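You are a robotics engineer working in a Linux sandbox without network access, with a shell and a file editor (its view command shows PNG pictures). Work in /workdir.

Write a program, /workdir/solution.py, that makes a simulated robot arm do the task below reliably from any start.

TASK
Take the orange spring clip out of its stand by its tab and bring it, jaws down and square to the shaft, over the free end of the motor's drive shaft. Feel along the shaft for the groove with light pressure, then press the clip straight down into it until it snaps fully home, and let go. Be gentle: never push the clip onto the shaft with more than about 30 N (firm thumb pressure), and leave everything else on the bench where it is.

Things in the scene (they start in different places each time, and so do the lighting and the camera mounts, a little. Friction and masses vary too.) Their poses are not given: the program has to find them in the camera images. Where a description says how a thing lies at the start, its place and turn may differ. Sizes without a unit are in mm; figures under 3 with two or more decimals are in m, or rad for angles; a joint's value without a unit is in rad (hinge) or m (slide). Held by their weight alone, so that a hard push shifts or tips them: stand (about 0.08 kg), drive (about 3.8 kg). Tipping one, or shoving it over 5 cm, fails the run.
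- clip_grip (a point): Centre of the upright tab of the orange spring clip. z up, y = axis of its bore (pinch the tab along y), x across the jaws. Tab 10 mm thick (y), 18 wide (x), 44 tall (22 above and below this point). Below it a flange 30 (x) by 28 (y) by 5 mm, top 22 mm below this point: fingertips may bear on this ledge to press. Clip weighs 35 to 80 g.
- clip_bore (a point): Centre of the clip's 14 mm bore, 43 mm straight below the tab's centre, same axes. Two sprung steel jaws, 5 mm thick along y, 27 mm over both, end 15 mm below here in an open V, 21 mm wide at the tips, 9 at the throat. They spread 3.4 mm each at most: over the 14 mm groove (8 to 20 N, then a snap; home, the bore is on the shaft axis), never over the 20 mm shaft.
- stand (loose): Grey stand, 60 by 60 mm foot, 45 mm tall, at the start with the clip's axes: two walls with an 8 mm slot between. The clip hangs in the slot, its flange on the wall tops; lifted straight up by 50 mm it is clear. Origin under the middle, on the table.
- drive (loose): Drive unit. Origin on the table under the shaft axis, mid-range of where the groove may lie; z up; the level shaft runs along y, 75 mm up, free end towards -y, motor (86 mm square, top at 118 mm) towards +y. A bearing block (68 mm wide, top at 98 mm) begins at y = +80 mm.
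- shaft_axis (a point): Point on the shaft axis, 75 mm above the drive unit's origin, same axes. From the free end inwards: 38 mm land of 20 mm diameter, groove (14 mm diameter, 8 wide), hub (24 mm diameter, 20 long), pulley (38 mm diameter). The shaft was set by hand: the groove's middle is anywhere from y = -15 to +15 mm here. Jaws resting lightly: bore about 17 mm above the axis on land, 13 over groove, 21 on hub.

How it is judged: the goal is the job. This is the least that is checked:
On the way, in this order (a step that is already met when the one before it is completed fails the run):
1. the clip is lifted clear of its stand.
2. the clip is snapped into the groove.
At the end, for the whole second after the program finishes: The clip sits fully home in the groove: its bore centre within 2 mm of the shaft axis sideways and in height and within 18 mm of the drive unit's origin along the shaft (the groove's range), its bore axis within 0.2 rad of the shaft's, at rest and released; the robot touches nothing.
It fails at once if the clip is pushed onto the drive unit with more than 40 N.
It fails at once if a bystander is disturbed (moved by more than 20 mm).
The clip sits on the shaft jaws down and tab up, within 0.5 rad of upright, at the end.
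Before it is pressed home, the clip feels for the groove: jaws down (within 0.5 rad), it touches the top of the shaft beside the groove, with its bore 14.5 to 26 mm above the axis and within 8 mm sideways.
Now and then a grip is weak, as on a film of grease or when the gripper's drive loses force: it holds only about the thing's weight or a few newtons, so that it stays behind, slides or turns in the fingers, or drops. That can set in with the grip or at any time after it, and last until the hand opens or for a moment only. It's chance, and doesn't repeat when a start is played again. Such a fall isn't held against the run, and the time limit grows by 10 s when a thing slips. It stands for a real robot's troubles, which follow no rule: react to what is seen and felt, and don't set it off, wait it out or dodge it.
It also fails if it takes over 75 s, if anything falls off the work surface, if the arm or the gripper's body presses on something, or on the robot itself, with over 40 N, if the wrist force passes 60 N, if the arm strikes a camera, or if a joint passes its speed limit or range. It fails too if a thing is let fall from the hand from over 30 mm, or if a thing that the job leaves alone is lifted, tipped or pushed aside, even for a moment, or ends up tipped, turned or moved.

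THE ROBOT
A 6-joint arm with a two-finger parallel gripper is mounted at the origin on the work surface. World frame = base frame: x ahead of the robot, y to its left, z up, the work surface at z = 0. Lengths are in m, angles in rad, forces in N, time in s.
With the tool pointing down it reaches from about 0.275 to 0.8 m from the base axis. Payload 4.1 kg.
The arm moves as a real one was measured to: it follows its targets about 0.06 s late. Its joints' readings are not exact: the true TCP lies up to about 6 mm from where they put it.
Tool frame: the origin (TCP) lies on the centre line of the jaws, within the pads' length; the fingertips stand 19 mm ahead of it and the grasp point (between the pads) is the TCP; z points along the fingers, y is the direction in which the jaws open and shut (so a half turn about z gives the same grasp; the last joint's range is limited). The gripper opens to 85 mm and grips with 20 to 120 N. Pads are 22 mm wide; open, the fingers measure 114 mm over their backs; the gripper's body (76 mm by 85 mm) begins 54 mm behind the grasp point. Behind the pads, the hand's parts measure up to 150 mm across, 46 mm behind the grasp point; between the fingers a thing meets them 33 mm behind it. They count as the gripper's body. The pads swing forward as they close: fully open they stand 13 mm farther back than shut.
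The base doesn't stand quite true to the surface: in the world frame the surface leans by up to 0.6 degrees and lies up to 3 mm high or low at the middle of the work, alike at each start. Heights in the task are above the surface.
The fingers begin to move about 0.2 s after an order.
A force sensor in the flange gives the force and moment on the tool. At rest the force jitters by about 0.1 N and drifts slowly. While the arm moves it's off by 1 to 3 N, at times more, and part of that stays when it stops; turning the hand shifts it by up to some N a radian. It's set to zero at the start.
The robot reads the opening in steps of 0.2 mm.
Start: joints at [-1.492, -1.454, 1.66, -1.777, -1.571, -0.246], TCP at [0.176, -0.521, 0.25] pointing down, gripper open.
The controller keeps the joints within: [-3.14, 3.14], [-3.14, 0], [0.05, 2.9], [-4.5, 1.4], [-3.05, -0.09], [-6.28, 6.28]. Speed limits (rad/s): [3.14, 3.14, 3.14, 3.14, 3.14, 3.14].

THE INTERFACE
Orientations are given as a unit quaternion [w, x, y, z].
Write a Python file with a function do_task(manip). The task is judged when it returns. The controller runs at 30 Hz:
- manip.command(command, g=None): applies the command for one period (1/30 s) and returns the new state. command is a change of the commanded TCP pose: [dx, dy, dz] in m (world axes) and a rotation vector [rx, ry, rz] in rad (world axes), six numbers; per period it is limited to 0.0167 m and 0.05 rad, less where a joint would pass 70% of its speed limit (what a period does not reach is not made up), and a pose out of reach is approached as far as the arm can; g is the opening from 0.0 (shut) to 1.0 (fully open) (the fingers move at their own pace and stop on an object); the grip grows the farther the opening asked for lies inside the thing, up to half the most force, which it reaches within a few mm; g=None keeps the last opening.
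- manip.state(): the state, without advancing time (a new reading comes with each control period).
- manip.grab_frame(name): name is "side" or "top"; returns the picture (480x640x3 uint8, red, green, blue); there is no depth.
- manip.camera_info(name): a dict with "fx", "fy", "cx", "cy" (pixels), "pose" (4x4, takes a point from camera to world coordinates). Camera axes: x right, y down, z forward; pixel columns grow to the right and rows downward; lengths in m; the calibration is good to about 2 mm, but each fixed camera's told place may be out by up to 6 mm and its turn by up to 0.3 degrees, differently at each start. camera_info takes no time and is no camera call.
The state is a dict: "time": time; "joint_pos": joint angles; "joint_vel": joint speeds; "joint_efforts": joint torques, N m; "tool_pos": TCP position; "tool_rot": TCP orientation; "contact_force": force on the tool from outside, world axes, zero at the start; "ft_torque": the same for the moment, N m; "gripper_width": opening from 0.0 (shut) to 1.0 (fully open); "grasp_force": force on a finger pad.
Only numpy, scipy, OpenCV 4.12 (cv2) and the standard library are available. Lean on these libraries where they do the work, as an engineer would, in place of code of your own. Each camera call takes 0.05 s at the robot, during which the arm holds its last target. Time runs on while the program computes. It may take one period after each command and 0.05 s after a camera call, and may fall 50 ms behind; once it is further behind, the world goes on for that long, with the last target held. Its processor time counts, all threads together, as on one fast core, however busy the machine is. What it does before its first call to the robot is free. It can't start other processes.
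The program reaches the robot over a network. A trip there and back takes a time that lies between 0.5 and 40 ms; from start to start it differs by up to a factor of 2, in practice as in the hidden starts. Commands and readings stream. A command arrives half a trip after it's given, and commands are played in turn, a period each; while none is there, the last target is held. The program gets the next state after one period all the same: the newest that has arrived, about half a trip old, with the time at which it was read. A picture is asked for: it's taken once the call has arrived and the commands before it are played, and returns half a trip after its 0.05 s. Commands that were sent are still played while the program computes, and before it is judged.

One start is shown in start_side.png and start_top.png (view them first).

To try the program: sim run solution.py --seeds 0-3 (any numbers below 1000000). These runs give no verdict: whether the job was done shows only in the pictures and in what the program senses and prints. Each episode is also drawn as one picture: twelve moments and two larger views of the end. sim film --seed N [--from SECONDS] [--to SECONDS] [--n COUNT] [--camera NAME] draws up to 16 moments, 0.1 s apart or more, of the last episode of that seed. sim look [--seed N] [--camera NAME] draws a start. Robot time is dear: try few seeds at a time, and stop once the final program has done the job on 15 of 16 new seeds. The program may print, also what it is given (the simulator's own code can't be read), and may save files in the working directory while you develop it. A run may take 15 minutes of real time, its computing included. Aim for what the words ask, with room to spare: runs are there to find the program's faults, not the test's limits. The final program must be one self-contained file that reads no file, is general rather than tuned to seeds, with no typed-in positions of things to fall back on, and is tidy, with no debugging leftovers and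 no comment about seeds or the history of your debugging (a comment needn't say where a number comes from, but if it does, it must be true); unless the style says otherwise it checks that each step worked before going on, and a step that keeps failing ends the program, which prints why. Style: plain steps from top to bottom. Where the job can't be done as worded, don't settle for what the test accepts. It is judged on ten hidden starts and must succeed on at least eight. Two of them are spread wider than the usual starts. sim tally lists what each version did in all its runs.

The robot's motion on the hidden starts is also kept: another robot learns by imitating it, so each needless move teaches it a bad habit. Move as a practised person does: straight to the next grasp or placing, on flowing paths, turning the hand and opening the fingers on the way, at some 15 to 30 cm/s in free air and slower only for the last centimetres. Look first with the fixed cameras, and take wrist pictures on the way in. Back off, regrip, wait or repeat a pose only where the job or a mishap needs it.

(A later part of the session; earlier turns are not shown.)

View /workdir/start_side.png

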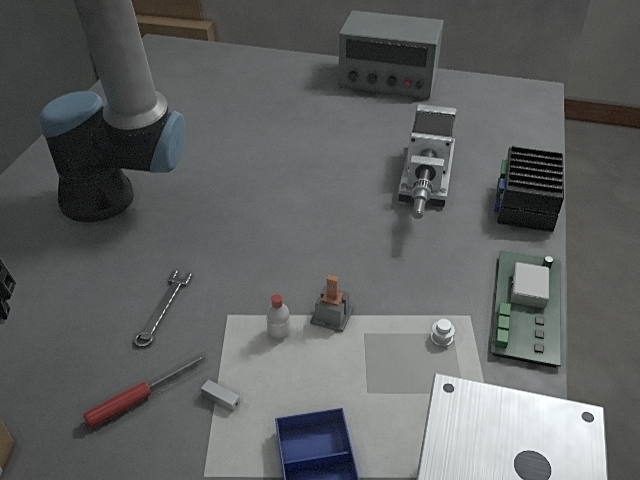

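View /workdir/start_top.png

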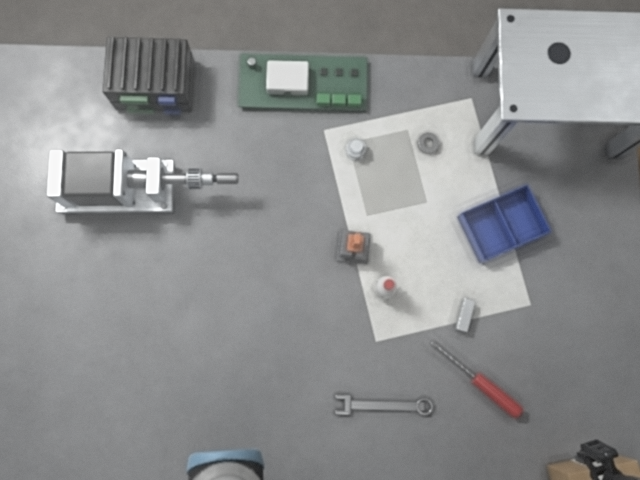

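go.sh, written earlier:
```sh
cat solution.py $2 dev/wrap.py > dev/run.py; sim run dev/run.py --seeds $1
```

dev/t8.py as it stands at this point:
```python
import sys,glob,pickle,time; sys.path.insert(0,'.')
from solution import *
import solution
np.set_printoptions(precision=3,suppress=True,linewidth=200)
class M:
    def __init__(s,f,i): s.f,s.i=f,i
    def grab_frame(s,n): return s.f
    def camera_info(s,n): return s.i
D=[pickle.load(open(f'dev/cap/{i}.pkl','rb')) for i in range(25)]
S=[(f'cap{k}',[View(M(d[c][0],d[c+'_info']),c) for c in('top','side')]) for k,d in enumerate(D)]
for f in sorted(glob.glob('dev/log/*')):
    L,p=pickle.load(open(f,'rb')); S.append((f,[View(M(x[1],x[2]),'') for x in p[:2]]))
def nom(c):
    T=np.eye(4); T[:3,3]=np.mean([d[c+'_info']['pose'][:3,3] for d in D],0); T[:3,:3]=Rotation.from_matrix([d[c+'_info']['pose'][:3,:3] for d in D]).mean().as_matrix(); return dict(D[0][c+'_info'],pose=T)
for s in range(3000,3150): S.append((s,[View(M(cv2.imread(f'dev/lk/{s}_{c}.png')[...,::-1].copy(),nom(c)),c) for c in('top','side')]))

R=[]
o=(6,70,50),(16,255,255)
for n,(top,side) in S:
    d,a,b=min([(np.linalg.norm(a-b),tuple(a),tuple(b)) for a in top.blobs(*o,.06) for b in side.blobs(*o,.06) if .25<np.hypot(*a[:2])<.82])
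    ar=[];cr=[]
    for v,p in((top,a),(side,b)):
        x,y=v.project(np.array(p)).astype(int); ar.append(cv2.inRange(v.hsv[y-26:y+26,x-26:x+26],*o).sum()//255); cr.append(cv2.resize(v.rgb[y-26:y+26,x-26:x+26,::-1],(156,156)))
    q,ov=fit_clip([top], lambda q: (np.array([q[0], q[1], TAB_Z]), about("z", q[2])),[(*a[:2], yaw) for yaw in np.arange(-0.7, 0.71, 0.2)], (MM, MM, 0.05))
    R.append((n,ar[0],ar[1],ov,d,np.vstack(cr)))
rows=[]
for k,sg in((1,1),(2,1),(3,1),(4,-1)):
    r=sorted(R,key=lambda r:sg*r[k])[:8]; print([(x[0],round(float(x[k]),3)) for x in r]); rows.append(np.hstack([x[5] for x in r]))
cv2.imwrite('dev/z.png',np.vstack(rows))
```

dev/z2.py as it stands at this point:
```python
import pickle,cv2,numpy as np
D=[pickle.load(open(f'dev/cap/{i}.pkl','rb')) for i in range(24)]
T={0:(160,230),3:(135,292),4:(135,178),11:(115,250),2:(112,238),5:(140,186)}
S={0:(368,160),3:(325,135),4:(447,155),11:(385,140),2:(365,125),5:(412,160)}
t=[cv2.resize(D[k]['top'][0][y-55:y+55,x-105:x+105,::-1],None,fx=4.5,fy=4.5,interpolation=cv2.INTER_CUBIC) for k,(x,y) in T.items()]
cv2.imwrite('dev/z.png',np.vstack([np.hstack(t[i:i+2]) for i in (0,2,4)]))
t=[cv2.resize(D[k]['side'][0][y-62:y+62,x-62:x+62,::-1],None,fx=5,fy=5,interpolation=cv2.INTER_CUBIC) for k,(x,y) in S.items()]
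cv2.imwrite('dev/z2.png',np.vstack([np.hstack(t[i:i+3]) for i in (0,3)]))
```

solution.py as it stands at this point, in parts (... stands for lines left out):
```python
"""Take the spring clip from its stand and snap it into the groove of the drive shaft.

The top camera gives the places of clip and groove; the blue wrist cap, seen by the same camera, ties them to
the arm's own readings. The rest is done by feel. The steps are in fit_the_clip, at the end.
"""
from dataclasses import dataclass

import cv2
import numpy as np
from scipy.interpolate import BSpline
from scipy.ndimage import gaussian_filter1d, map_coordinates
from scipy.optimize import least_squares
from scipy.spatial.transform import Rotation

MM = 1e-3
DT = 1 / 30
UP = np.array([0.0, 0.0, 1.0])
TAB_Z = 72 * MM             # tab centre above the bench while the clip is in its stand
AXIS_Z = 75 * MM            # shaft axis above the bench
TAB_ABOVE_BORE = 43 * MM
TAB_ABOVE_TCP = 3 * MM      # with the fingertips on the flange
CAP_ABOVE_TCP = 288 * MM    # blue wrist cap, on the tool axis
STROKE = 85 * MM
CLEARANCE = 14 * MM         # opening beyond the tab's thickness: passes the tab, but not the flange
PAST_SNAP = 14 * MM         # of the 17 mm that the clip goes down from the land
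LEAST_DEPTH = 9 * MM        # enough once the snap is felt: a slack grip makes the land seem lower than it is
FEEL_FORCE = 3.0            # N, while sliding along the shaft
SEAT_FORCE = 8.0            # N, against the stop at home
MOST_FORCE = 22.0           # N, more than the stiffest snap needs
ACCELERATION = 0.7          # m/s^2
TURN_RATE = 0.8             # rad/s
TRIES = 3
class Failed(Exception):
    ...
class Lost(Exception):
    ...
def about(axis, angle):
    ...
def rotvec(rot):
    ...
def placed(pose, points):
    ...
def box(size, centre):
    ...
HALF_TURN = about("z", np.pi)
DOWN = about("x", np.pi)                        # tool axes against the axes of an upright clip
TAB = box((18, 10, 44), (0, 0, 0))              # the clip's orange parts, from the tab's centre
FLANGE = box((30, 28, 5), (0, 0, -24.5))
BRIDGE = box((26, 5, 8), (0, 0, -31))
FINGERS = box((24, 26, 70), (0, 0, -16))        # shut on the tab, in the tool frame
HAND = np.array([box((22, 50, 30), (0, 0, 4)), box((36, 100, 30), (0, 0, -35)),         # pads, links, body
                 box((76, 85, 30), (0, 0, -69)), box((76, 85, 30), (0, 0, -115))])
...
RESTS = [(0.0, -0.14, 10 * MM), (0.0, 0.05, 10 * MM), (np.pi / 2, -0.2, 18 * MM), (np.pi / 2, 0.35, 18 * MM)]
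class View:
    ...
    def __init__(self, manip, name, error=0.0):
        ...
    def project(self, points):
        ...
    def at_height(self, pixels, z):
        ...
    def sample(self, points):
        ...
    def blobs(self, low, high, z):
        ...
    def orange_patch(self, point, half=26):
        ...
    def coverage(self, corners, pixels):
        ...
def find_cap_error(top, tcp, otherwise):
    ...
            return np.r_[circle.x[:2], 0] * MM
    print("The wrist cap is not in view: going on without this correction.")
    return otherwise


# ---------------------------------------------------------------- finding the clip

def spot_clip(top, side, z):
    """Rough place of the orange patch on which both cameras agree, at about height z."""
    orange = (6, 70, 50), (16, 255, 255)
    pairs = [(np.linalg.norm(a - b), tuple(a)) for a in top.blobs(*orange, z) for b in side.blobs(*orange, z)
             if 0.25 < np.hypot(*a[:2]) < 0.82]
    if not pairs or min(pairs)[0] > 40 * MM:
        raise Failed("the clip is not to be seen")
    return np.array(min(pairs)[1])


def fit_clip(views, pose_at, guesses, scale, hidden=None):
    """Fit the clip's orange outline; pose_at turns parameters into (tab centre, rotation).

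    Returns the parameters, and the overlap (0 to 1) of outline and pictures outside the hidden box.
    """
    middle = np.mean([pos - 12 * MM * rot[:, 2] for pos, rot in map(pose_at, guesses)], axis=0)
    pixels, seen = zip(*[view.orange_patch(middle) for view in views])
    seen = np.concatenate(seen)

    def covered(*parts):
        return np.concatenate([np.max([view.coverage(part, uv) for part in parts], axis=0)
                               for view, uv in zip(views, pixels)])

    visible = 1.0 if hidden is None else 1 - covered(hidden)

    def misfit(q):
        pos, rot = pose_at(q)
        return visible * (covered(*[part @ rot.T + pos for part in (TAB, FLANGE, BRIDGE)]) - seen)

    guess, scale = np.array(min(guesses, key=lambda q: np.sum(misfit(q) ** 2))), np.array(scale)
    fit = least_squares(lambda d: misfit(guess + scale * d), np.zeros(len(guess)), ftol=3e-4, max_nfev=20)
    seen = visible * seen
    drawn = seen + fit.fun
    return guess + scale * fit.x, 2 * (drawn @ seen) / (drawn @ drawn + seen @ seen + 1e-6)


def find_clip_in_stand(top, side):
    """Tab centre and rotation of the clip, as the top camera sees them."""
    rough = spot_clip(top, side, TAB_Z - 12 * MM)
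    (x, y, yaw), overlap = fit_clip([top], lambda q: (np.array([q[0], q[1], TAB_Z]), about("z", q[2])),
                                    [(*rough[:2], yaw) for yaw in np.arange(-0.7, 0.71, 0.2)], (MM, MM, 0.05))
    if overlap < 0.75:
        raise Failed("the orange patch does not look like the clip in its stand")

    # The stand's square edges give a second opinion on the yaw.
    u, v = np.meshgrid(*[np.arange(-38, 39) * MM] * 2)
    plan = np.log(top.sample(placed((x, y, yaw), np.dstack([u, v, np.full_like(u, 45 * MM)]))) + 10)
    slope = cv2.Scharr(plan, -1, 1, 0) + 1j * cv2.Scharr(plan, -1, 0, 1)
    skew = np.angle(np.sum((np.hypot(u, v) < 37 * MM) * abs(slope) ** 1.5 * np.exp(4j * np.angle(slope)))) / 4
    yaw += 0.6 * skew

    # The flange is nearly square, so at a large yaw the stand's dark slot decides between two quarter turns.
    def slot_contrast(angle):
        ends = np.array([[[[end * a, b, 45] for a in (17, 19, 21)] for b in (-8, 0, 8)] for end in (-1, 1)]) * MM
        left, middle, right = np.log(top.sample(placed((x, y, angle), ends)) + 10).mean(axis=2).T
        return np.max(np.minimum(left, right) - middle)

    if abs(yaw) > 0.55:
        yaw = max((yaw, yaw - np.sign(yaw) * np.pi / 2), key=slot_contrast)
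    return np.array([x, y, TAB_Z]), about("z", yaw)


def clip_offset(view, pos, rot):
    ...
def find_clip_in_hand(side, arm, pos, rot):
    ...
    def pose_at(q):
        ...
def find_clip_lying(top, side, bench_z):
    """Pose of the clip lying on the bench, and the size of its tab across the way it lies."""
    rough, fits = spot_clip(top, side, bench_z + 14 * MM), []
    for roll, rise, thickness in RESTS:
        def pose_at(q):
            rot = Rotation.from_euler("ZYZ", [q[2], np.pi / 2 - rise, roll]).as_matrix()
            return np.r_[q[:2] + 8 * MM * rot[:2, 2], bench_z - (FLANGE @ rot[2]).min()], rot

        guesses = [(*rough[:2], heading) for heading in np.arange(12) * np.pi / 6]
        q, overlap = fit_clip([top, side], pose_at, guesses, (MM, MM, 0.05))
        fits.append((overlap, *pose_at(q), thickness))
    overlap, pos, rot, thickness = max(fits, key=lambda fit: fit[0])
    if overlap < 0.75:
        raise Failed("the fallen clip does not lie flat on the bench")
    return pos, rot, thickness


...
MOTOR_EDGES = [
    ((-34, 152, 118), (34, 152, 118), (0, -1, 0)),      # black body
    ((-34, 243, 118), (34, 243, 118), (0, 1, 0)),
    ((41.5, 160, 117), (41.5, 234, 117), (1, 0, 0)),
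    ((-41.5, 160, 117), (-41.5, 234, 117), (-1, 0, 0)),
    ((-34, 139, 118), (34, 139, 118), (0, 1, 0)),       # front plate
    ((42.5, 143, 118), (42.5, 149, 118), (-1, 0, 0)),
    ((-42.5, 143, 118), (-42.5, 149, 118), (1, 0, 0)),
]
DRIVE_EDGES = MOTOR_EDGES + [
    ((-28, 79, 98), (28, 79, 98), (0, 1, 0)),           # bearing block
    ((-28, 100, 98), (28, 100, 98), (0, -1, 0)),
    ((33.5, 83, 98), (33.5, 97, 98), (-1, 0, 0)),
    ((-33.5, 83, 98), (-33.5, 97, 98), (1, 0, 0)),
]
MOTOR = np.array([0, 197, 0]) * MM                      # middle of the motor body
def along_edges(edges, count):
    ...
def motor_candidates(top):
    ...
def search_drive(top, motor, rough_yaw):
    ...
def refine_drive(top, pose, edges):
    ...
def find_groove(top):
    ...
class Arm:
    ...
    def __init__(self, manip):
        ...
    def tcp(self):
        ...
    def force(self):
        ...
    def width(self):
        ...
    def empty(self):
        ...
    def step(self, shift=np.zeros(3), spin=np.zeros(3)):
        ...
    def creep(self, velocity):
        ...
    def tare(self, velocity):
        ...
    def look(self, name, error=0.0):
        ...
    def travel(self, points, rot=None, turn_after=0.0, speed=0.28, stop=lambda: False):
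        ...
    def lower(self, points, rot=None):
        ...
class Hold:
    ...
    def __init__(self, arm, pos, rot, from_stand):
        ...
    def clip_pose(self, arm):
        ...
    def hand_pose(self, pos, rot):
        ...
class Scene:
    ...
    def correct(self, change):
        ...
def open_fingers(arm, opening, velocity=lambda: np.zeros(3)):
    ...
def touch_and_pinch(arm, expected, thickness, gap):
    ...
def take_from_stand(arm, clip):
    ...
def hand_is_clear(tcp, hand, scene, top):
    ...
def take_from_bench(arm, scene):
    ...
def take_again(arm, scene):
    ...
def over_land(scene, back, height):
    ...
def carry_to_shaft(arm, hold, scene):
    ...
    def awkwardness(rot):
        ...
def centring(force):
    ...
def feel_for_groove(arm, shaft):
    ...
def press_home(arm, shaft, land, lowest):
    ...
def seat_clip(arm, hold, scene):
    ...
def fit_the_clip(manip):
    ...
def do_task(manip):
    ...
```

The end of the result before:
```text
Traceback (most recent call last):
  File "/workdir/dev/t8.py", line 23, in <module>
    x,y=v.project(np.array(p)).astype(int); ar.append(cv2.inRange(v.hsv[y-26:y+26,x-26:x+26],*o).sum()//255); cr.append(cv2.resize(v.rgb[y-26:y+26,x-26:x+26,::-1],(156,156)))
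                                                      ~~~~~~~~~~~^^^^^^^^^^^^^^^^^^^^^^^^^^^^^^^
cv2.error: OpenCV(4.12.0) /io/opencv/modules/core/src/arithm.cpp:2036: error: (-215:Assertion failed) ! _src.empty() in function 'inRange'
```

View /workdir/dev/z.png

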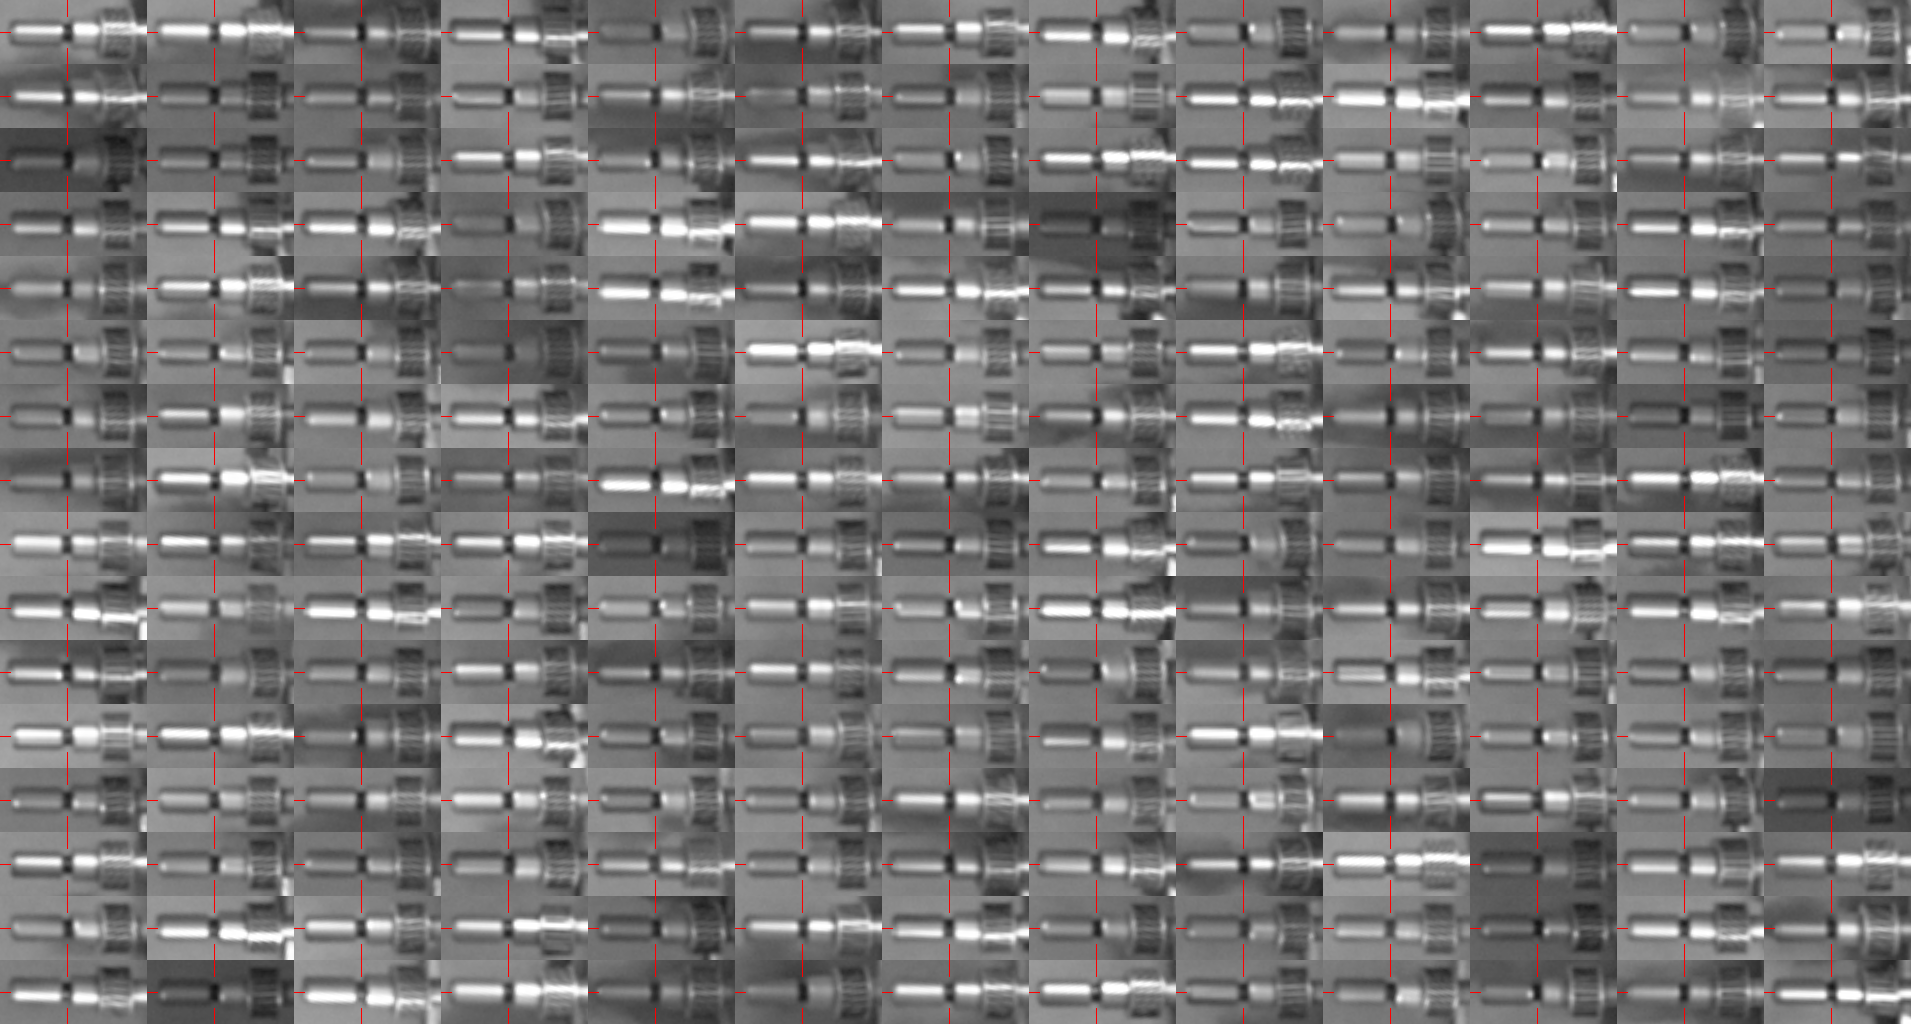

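```bash
cd /workdir; python3 - <<'E'
s=open('solution.py').read()
a=s.index('def spot_clip'); b=s.index('def fit_clip')
s=s[:a]+'''def orange_spots(top, side, z):
    """Rough places, within reach and at about height z, where both cameras see something small and orange."""
    orange = (6, 70, 50), (16, 255, 255)
    from_side = side.blobs(*orange, z)
    spots = [a for a in top.blobs(*orange, z)
             if 0.25 < np.hypot(*a[:2]) < 0.82 and any(np.linalg.norm(a - b) < 60 * MM for b in from_side)]
    if not spots:
        raise Failed("the clip is not to be seen")
    return spots


'''+s[b:]
a=s.index('    rough = spot_clip(top, side, TAB_Z'); b=s.index('    if overlap < 0.75:\n        raise Failed("the orange')
s=s[:a]+'''    fits = [fit_clip([top], lambda q: (np.array([q[0], q[1], TAB_Z]), about("z", q[2])),
                     [(*spot[:2], yaw) for yaw in np.arange(-0.7, 0.71, 0.2)], (MM, MM, 0.05))
            for spot in orange_spots(top, side, TAB_Z - 12 * MM)]
    (x, y, yaw), overlap = max(fits, key=lambda fit: fit[1])
'''+s[b:]
s=s.replace('"the orange patch does not look like the clip in its stand"','"nothing orange looks like the clip in its stand"')
s=s.replace('''    rough, fits = spot_clip(top, side, bench_z + 14 * MM), []
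    for roll, rise, thickness in RESTS:''','''    fits = []
    for spot, (roll, rise, thickness) in product(orange_spots(top, side, bench_z + 14 * MM), RESTS):''').replace("(*rough[:2], heading)","(*spot[:2], heading)")
s=s.replace("from dataclasses import dataclass\n","from dataclasses import dataclass\nfrom itertools import product\n")
open('solution.py','w').write(s)
t=open('dev/t7.py').read()
t=t[:t.index('tiles=[]')]+'''
R=[]
o=(6,70,50),(16,255,255)
for n,(top,side) in S:
    sp=orange_spots(top,side,.06)
    ovs=[fit_clip([top], lambda q: (np.array([q[0], q[1], TAB_Z]), about("z", q[2])),[(*a[:2], yaw) for yaw in np.arange(-0.7, 0.71, 0.2)], (MM, MM, 0.05))[1] for a in sp]
    if len(sp)>1: print(n,np.array(sp)[:,:2].round(2).tolist(),np.array(ovs))
    a,_=find_clip_in_stand(top,side); b=min(side.blobs(*o,.06),key=lambda b:np.linalg.norm(a-b))
    ar=[];cr=[]
    for v,p in((top,a),(side,b)):
        x,y=v.project(np.array(p)).astype(int); ar.append(cv2.inRange(v.hsv[y-26:y+26,x-26:x+26],*o).sum()//255); cr.append(cv2.resize(v.rgb[y-26:y+26,x-26:x+26,::-1],(156,156)))
    R.append((n,ar[0],ar[1],max(ovs),a,np.vstack(cr)))
print(np.min([r[4] for r in R],0),np.max([r[4] for r in R],0))
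rows=[]
for k in (1,2,3):
    r=sorted(R,key=lambda r:r[k])[:8]; print([(x[0],round(float(x[k]),3)) for x in r]); rows.append(np.hstack([x[5] for x in r]))
cv2.imwrite('dev/z.png',np.vstack(rows))
'''
open('dev/t8.py','w').write(t)
E
OPENBLAS_NUM_THREADS=1 python3 dev/t8.py
```

View /workdir/dev/z.png

```text
cap5 [[0.54, -0.29], [0.16, -0.55], [0.14, -0.57]] [0.988 0.729 0.129]
cap11 [[0.41, -0.19], [0.15, -0.57]] [0.973 0.738]
cap18 [[0.55, -0.28], [0.16, -0.56]] [0.988 0.422]
cap20 [[0.57, -0.22], [0.15, -0.58]] [0.98  0.328]
cap23 [[0.63, -0.19], [0.15, -0.57]] [0.984 0.417]
dev/log/1199_0.pkl [[0.56, -0.3], [0.17, -0.55]] [0.985 0.766]
dev/log/1871_0.pkl [[0.57, -0.22], [0.15, -0.58]] [0.98  0.328]
dev/log/558_0.pkl [[0.63, -0.19], [0.15, -0.57]] [0.984 0.417]
dev/log/8614_0.pkl [[0.41, -0.19], [0.15, -0.57]] [0.973 0.738]
dev/log/9365_0.pkl [[0.54, -0.29], [0.16, -0.55], [0.14, -0.57]] [0.988 0.729 0.129]
dev/log/9650_0.pkl [[0.55, -0.28], [0.16, -0.56]] [0.988 0.422]
3001 [[0.66, -0.13], [0.17, -0.56]] [0.974 0.406]
3002 [[0.61, -0.23], [0.16, -0.59]] [0.985 0.507]
3004 [[0.56, -0.3], [0.16, -0.57]] [0.99  0.699]
3012 [[0.58, -0.16], [0.16, -0.57]] [0.983 0.738]
3014 [[0.42, -0.15], [0.17, -0.56]] [0.981 0.181]
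3019 [[0.5, -0.14], [0.16, -0.57]] [0.987 0.578]
3020 [[0.6, -0.23], [0.17, -0.57]] [0.989 0.221]
3036 [[0.57, -0.28], [0.16, -0.6]] [0.989 0.62 ]
3039 [[0.67, -0.28], [0.17, -0.6]] [0.986 0.343]
3049 [[0.54, -0.32], [0.15, -0.56]] [0.982 0.793]
3057 [[0.64, -0.27], [0.16, -0.57]] [0.984 0.622]
3059 [[0.43, -0.19], [0.16, -0.56]] [0.982 0.422]
3060 [[0.46, -0.27], [0.15, -0.57]] [0.984 0.783]
3063 [[0.58, -0.29], [0.16, -0.55]] [0.988 0.756]
3064 [[0.56, -0.28], [0.16, -0.57]] [0.986 0.732]
3066 [[0.58, -0.31], [0.16, -0.58]] [0.984 0.482]
3068 [[0.65, -0.2], [0.15, -0.58]] [0.985 0.743]
3072 [[0.6, -0.09], [0.17, -0.58]] [0.982 0.331]
3076 [[0.34, -0.28], [0.15, -0.58]] [0.978 0.82 ]
3077 [[0.45, -0.16], [0.17, -0.58]] [0.986 0.531]
3078 [[0.68, -0.25], [0.17, -0.59]] [0.988 0.345]
3082 [[0.52, -0.22], [0.16, -0.59]] [0.985 0.363]
3088 [[0.41, -0.2], [0.15, -0.56]] [0.978 0.804]
3091 [[0.46, -0.23], [0.16, -0.56]] [0.982 0.626]
3095 [[0.55, -0.31], [0.16, -0.58]] [0.988 0.741]
3099 [[0.56, -0.29], [0.16, -0.57]] [0.988 0.705]
3101 [[0.68, -0.13], [0.17, -0.59]] [0.981 0.412]
3102 [[0.44, -0.22], [0.16, -0.61]] [0.983 0.549]
3109 [[0.38, -0.36], [0.16, -0.58]] [0.988 0.453]
3111 [[0.37, -0.23], [0.16, -0.58]] [0.972 0.799]
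3117 [[0.39, -0.27], [0.17, -0.57]] [0.986 0.351]
3118 [[0.7, -0.17], [0.16, -0.58]] [0.987 0.517]
3121 [[0.68, -0.17], [0.16, -0.58]] [0.991 0.449]
3123 [[0.52, -0.2], [0.16, -0.58]] [0.99  0.769]
3126 [[0.59, -0.36], [0.17, -0.6]] [0.984 0.448]
3129 [[0.61, -0.21], [0.17, -0.57]] [0.987 0.254]
3132 [[0.63, -0.25], [0.16, -0.57]] [0.987 0.75 ]
3139 [[0.44, -0.18], [0.15, -0.58]] [0.977 0.813]
3143 [[0.62, -0.3], [0.15, -0.57]] [0.981 0.772]
3144 [[0.52, -0.3], [0.17, -0.57]] [0.985 0.321]
3145 [[0.61, -0.22], [0.16, -0.55]] [0.984 0.734]
3148 [[0.65, -0.25], [0.15, -0.6]] [0.987 0.811]
[ 0.336 -0.378  0.072] [ 0.704 -0.081  0.072]
[(3055, 159.0), (3112, 168.0), (3113, 221.0), (3133, 221.0), (3073, 229.0), ('cap15', 231.0), ('dev/log/8983_0.pkl', 231.0), ('cap23', 232.0)]
[(3049, 62.0), ('dev/log/1547_0.pkl', 137.0), ('cap10', 138.0), (3136, 188.0), (3111, 190.0), (3148, 204.0), ('dev/log/9133_0.pkl', 219.0), ('cap9', 222.0)]
[(3142, 0.967), ('cap0', 0.969), ('dev/log/9354_0.pkl', 0.969), (3111, 0.972), (3003, 0.972), ('cap8', 0.973), ('dev/log/1499_0.pkl', 0.973), ('cap11', 0.973)]
```

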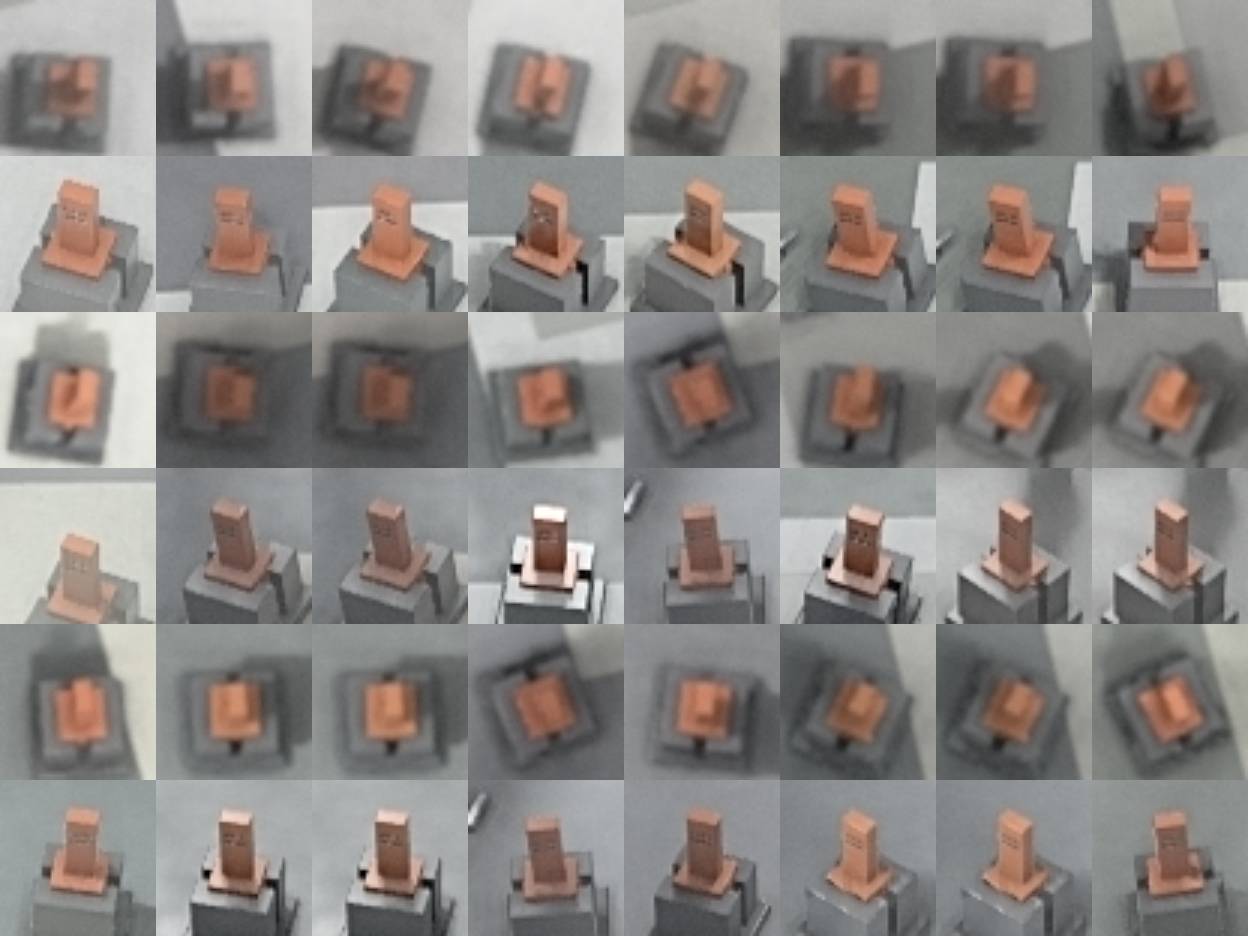

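```bash
cd /workdir; sed -i 's/orange = (6, 70, 50), (16, 255, 255)/orange = (5, 55, 45), (16, 255, 255)/' solution.py; python3 - <<'E'
s=open('solution.py').read()
s=s.replace('''    if overlap < 0.75:
        raise Failed("nothing''','''    if overlap < 0.85:
        raise Failed("nothing''')
open('solution.py','w').write(s)
E
sed -i 's/^o=(6,70,50)/o=(5,55,45)/' dev/t8.py; OPENBLAS_NUM_THREADS=1 python3 dev/t8.py | tail -4
python3 - <<'E'
import pickle
from solution import *
class M:
    def __init__(s,x): s.x=x
    def grab_frame(s,n): return s.x[1]
    def camera_info(s,n): return s.x[2]
L,p=pickle.load(open('dev/log/1871_0.pkl','rb'))
i=[k for k in range(3,len(p)) if p[k][0]=='top' and p[k][3]['tool_pos'][1]<-.5][0]
print(find_clip_lying(View(M(p[i]),'',np.array([-1.6,-6.9,0])*MM),View(M(p[i+1]),'',np.array([.7,-8.7,-2.6])*MM),0.))
E
sim run solution.py --seeds 2006 | grep -v "drawn\|printed"; sim run solution.py --seeds 4000-4007 | tee dev/f3.txt | grep -v "drawn\|printed"
```

```text
[ 0.336 -0.378  0.072] [ 0.704 -0.081  0.072]
[(3055, 241.0), (3112, 242.0), ('cap23', 280.0), ('dev/log/558_0.pkl', 280.0), (3043, 281.0), (3113, 283.0), (3133, 287.0), (3092, 288.0)]
[(3136, 218.0), (3148, 263.0), (3049, 272.0), ('dev/log/2159_0.pkl', 278.0), ('cap17', 279.0), (3025, 279.0), (3001, 296.0), ('cap0', 298.0)]
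[('cap0', 0.969), ('dev/log/9354_0.pkl', 0.969), (3142, 0.97), (3111, 0.972), (3003, 0.972), ('cap8', 0.973), ('dev/log/1499_0.pkl', 0.973), ('cap11', 0.973)]
(array([ 0.67618157, -0.06330063,  0.00935021]), array([[-8.11292052e-01,  1.16150255e-01,  5.72987195e-01],
       [ 5.84641092e-01,  1.61178849e-01,  7.95120225e-01],
       [-1.11022302e-16,  9.80066578e-01, -1.98669331e-01]]), 0.018000000000000002)
seed 2006: ran (15.1 s, 0.38 s of it while the program computed)
  peaks (forces smoothed over 0.04 s; joint_speed as a share of its limit): {'wrist_N': 10.45, 'joint_speed': 0.35}
    The clip went 16.8 mm down from the land to a hard stop.
    The clip is home.
1 run
seed 4000: ran (16.11 s, 0.42 s of it while the program computed)
  peaks (forces smoothed over 0.04 s; joint_speed as a share of its limit): {'wrist_N': 9.84, 'joint_speed': 0.18}
    The clip went 16.8 mm down from the land to a hard stop.
    The clip is home.
seed 4001: ran (15.22 s, 0.61 s of it while the program computed)
  peaks (forces smoothed over 0.04 s; joint_speed as a share of its limit): {'wrist_N': 10.95, 'joint_speed': 0.28}
    The clip went 16.9 mm down from the land to a hard stop.
    The clip is home.
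seed 4002: ran (16.85 s, 0.62 s of it while the program computed)
  peaks (forces smoothed over 0.04 s; joint_speed as a share of its limit): {'wrist_N': 8.91, 'joint_speed': 0.2}
    The clip went 12.7 mm down from the land to a hard stop.
    The clip is home.
seed 4003: ran (16.39 s, 0.61 s of it while the program computed)
  peaks (forces smoothed over 0.04 s; joint_speed as a share of its limit): {'wrist_N': 11.06, 'joint_speed': 0.24}
    The clip went 16.9 mm down from the land to a hard stop.
    The clip is home.
seed 4004: ran (15.77 s, 0.55 s of it while the program computed)
  peaks (forces smoothed over 0.04 s; joint_speed as a share of its limit): {'wrist_N': 9.76, 'joint_speed': 0.23}
    The clip went 17.0 mm down from the land to a hard stop.
    The clip is home.
seed 4005: ran (15.98 s, 0.82 s of it while the program computed)
  peaks (forces smoothed over 0.04 s; joint_speed as a share of its limit): {'wrist_N': 11.4, 'joint_speed': 0.19}
    The clip went 16.9 mm down from the land to a hard stop.
    The clip is home.
seed 4006: ran (14.93 s, 0.47 s of it while the program computed)
  peaks (forces smoothed over 0.04 s; joint_speed as a share of its limit): {'wrist_N': 10.27, 'joint_speed': 0.3}
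    The clip went 12.7 mm down from the land to a hard stop.
    The clip is home.
seed 4007: ran (15.3 s, 0.68 s of it while the program computed)
  peaks (forces smoothed over 0.04 s; joint_speed as a share of its limit): {'wrist_N': 11.19, 'joint_speed': 0.42}
    The clip went 16.7 mm down from the land to a hard stop.
    The clip is home.
8 run
```

```bash
cd /workdir; grep drawn dev/f3.txt | grep "4002\|4006"; sh dev/go.sh 4002 | grep -v printed; sh dev/go.sh 4006 | grep -v printed;  sim run solution.py --seeds 4008-4015 | tee dev/f4.txt | grep -v "drawn\|printed"; python3 - <<'E'
import cv2,numpy as np,glob
def crop(f):
    im=cv2.imread(f)[675:,600:]; m=cv2.inRange(cv2.cvtColor(im,cv2.COLOR_BGR2HSV),(5,55,45),(16,255,255)); m[:85]=0; m[260:]=0; m[:,:230]=0; m[:,470:]=0
    _,_,s,c=cv2.connectedComponentsWithStats(m); x,y=c[1+s[1:,4].argmax()]
    t=cv2.resize(cv2.getRectSubPix(im,(64,64),(x,y+5)),(300,300),interpolation=cv2.INTER_CUBIC); cv2.putText(t,f[10:-4],(3,14),0,.5,(0,255,255)); return t,(round(x,1),round(y,1))
T=[]
for s in range(4000,4016):
    for f in sorted(glob.glob(f'pics/film_*_{s}.png')):
        t,c=crop(f); T.append(t)
        if s in(4002,4006): print(f,c)
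cv2.imwrite('dev/z2.png',np.vstack([np.hstack(T[i:i+6]) for i in(0,6,12)]))
E
```

View /workdir/dev/z2.png

```text
seed 4002 drawn, picture: /workdir/pics/film_87_4002.png
seed 4006 drawn, picture: /workdir/pics/film_87_4006.png
seed 4002: ran (16.15 s, 0.35 s of it while the program computed)
  peaks (forces smoothed over 0.04 s; joint_speed as a share of its limit): {'wrist_N': 9.45, 'joint_speed': 0.2}
    The clip went 16.8 mm down from the land to a hard stop.
    The clip is home.
    log 9472_0
seed 4002 drawn, picture: /workdir/pics/film_88_4002.png
1 run
seed 4006: ran (15.37 s, 0.42 s of it while the program computed)
  peaks (forces smoothed over 0.04 s; joint_speed as a share of its limit): {'wrist_N': 9.93, 'joint_speed': 0.3}
    The clip went 17.0 mm down from the land to a hard stop.
    The clip is home.
    log 8169_0
seed 4006 drawn, picture: /workdir/pics/film_89_4006.png
1 run
seed 4008: ran (14.59 s, 0.45 s of it while the program computed)
  peaks (forces smoothed over 0.04 s; joint_speed as a share of its limit): {'wrist_N': 10.03, 'joint_speed': 0.22}
    The clip went 16.9 mm down from the land to a hard stop.
    The clip is home.
seed 4009: ran (14.91 s, 0.33 s of it while the program computed)
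  peaks (forces smoothed over 0.04 s; joint_speed as a share of its limit): {'wrist_N': 10.86, 'joint_speed': 0.2}
    The clip went 17.0 mm down from the land to a hard stop.
    The clip is home.
seed 4010: ran (15.42 s, 0.27 s of it while the program computed)
  peaks (forces smoothed over 0.04 s; joint_speed as a share of its limit): {'wrist_N': 10.67, 'joint_speed': 0.18}
    The clip went 16.9 mm down from the land to a hard stop.
    The clip is home.
seed 4011: ran (16.12 s, 0.42 s of it while the program computed)
  peaks (forces smoothed over 0.04 s; joint_speed as a share of its limit): {'wrist_N': 9.78, 'joint_speed': 0.17}
    The clip went 17.0 mm down from the land to a hard stop.
    The clip is home.
seed 4012: ran (15.1 s, 0.53 s of it while the program computed)
  peaks (forces smoothed over 0.04 s; joint_speed as a share of its limit): {'wrist_N': 11.24, 'joint_speed': 0.19}
    The clip went 16.8 mm down from the land to a hard stop.
    The clip is home.
seed 4013: ran (15.5 s, 0.42 s of it while the program computed)
  peaks (forces smoothed over 0.04 s; joint_speed as a share of its limit): {'wrist_N': 14.13, 'joint_speed': 0.23}
    The clip went 17.1 mm down from the land to a hard stop.
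    The clip is home.
seed 4014: ran (15.72 s, 0.54 s of it while the program computed)
  peaks (forces smoothed over 0.04 s; joint_speed as a share of its limit): {'wrist_N': 10.63, 'joint_speed': 0.29}
    The clip went 16.8 mm down from the land to a hard stop.
    The clip is home.
seed 4015: ran (15.24 s, 0.47 s of it while the program computed)
  peaks (forces smoothed over 0.04 s; joint_speed as a share of its limit): {'wrist_N': 11.7, 'joint_speed': 0.22}
    The clip went 16.9 mm down from the land to a hard stop.
    The clip is home.
8 run
pics/film_87_4002.png (np.float64(375.9), np.float64(147.0))
pics/film_88_4002.png (np.float64(375.5), np.float64(147.7))
pics/film_87_4006.png (np.float64(342.9), np.float64(173.2))
pics/film_89_4006.png (np.float64(342.8), np.float64(173.2))
```

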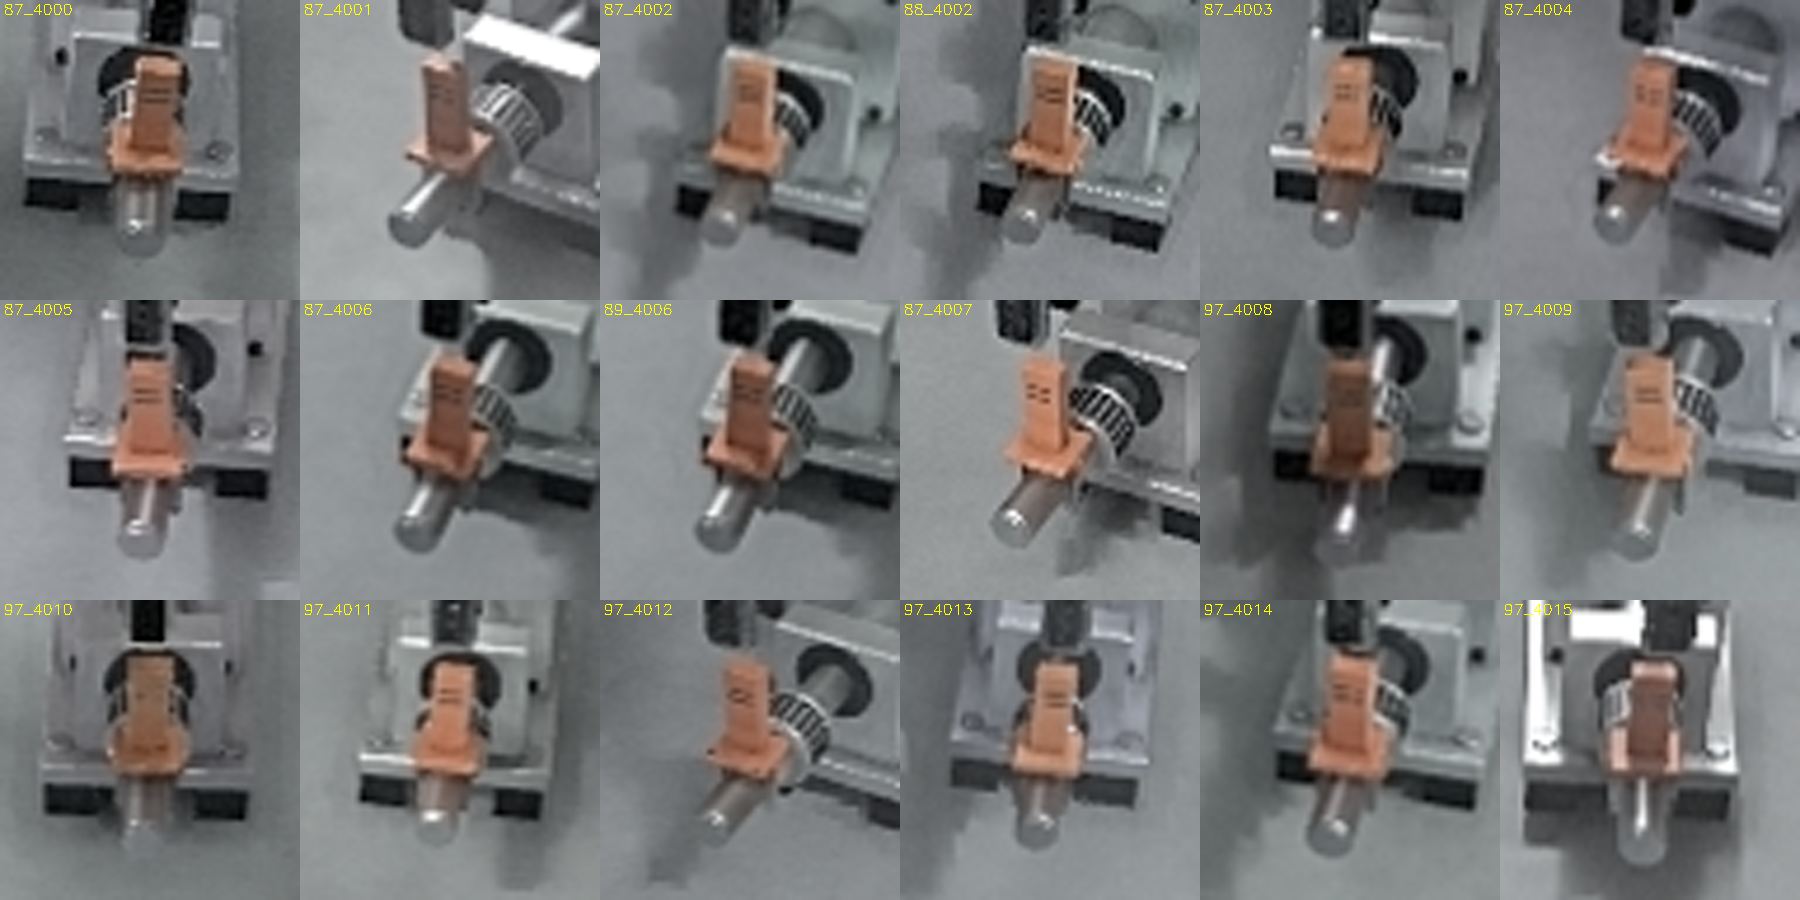

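```bash
cd /workdir; grep -n -i "dbg\|seed\|pickle\|open(" solution.py; awk 'length>120' solution.py; wc -l solution.py; sed -n 1,75p solution.py; sim tally | tail -25; rm -rf __pycache__
```

```text
718 solution.py
"""Take the spring clip from its stand and snap it into the groove of the drive shaft.

The top camera gives the places of clip and groove; the blue wrist cap, seen by the same camera, ties them to
the arm's own readings. The rest is done by feel. The steps are in fit_the_clip, at the end.
"""
from dataclasses import dataclass
from itertools import product

import cv2
import numpy as np
from scipy.interpolate import BSpline
from scipy.ndimage import gaussian_filter1d, map_coordinates
from scipy.optimize import least_squares
from scipy.spatial.transform import Rotation

MM = 1e-3
DT = 1 / 30
UP = np.array([0.0, 0.0, 1.0])

TAB_Z = 72 * MM             # tab centre above the bench while the clip is in its stand
AXIS_Z = 75 * MM            # shaft axis above the bench
TAB_ABOVE_BORE = 43 * MM
TAB_ABOVE_TCP = 3 * MM      # with the fingertips on the flange
CAP_ABOVE_TCP = 288 * MM    # blue wrist cap, on the tool axis
STROKE = 85 * MM
CLEARANCE = 14 * MM         # opening beyond the tab's thickness: passes the tab, but not the flange
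PAST_SNAP = 14 * MM         # of the 17 mm that the clip goes down from the land
LEAST_DEPTH = 9 * MM        # enough once the snap is felt: a slack grip makes the land seem lower than it is

FEEL_FORCE = 3.0            # N, while sliding along the shaft
SEAT_FORCE = 8.0            # N, against the stop at home
MOST_FORCE = 22.0           # N, more than the stiffest snap needs
ACCELERATION = 0.7          # m/s^2
TURN_RATE = 0.8             # rad/s
TRIES = 3


class Failed(Exception):
    """A step did not work."""


class Lost(Exception):
    """The clip has left the fingers."""


def about(axis, angle):
    return Rotation.from_euler(axis, angle).as_matrix()


def rotvec(rot):
    return Rotation.from_matrix(rot).as_rotvec()


def placed(pose, points):
    """World places of the points of a thing that stands on the bench at a pose (x, y, yaw)."""
    return points @ about("z", pose[2]).T + [pose[0], pose[1], 0]


def box(size, centre):
    signs = np.array([[x, y, z] for x in (-1, 1) for y in (-1, 1) for z in (-1, 1)])
    return (signs * size / 2 + centre) * MM


HALF_TURN = about("z", np.pi)
DOWN = about("x", np.pi)                        # tool axes against the axes of an upright clip
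TAB = box((18, 10, 44), (0, 0, 0))              # the clip's orange parts, from the tab's centre
FLANGE = box((30, 28, 5), (0, 0, -24.5))
BRIDGE = box((26, 5, 8), (0, 0, -31))
FINGERS = box((24, 26, 70), (0, 0, -16))        # shut on the tab, in the tool frame
HAND = np.array([box((22, 50, 30), (0, 0, 4)), box((36, 100, 30), (0, 0, -35)),         # pads, links, body
                 box((76, 85, 30), (0, 0, -69)), box((76, 85, 30), (0, 0, -115))])

# A fallen clip rests on an edge of its flange and on either its tab or its jaws:
# roll about its length, rise of the tab's end, and the tab's size across.
RESTS = [(0.0, -0.14, 10 * MM), (0.0, 0.05, 10 * MM), (np.pi / 2, -0.2, 18 * MM), (np.pi / 2, 0.35, 18 * MM)]
versions 1-11: 53 runs
version 12, dev/run.py: 1 runs, on seeds 24; peak wrist force 13 N, highest fall 109 mm, largest shift of a thing to be left alone 0 mm
version 13, dev/run.py: 1 runs, on seeds 25; peak wrist force 15 N, highest fall 0 mm, largest shift of a thing to be left alone 0 mm
version 14, dev/run.py: 1 runs, on seeds 26; peak wrist force 10 N, highest fall 0 mm, largest shift of a thing to be left alone 0 mm
version 15, dev/run.py: 1 runs, on seeds 27; peak wrist force 8 N, highest fall 111 mm, largest shift of a thing to be left alone 0 mm
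version 16, solution.py: 8 runs, on seeds 1000-1007; peak wrist force 16 N, highest fall 0 mm, largest shift of a thing to be left alone 0 mm
version 17, dev/run.py: 2 runs, on seeds 1002,1007; peak wrist force 12 N, highest fall 0 mm, largest shift of a thing to be left alone 0 mm
version 18, dev/run.py: 1 runs, on seeds 28; peak wrist force 11 N, highest fall 0 mm, largest shift of a thing to be left alone 0 mm
version 19, dev/run.py: 1 runs, on seeds 29; peak wrist force 12 N, highest fall 0 mm, largest shift of a thing to be left alone 0 mm
version 20, dev/run.py: 1 runs, on seeds 30; peak wrist force 13 N, highest fall 0 mm, largest shift of a thing to be left alone 0 mm
version 21, solution.py: 8 runs, on seeds 2000-2007; peak wrist force 11 N, highest fall 0 mm, largest shift of a thing to be left alone 0 mm
version 22, solution.py as it stands: 17 runs, on seeds 2006,4000-4015; peak wrist force 14 N, highest fall 0 mm, largest shift of a thing to be left alone 0 mm
version 23, dev/run.py: 2 runs, on seeds 4002,4006; peak wrist force 10 N, highest fall 0 mm, largest shift of a thing to be left alone 0 mm
```

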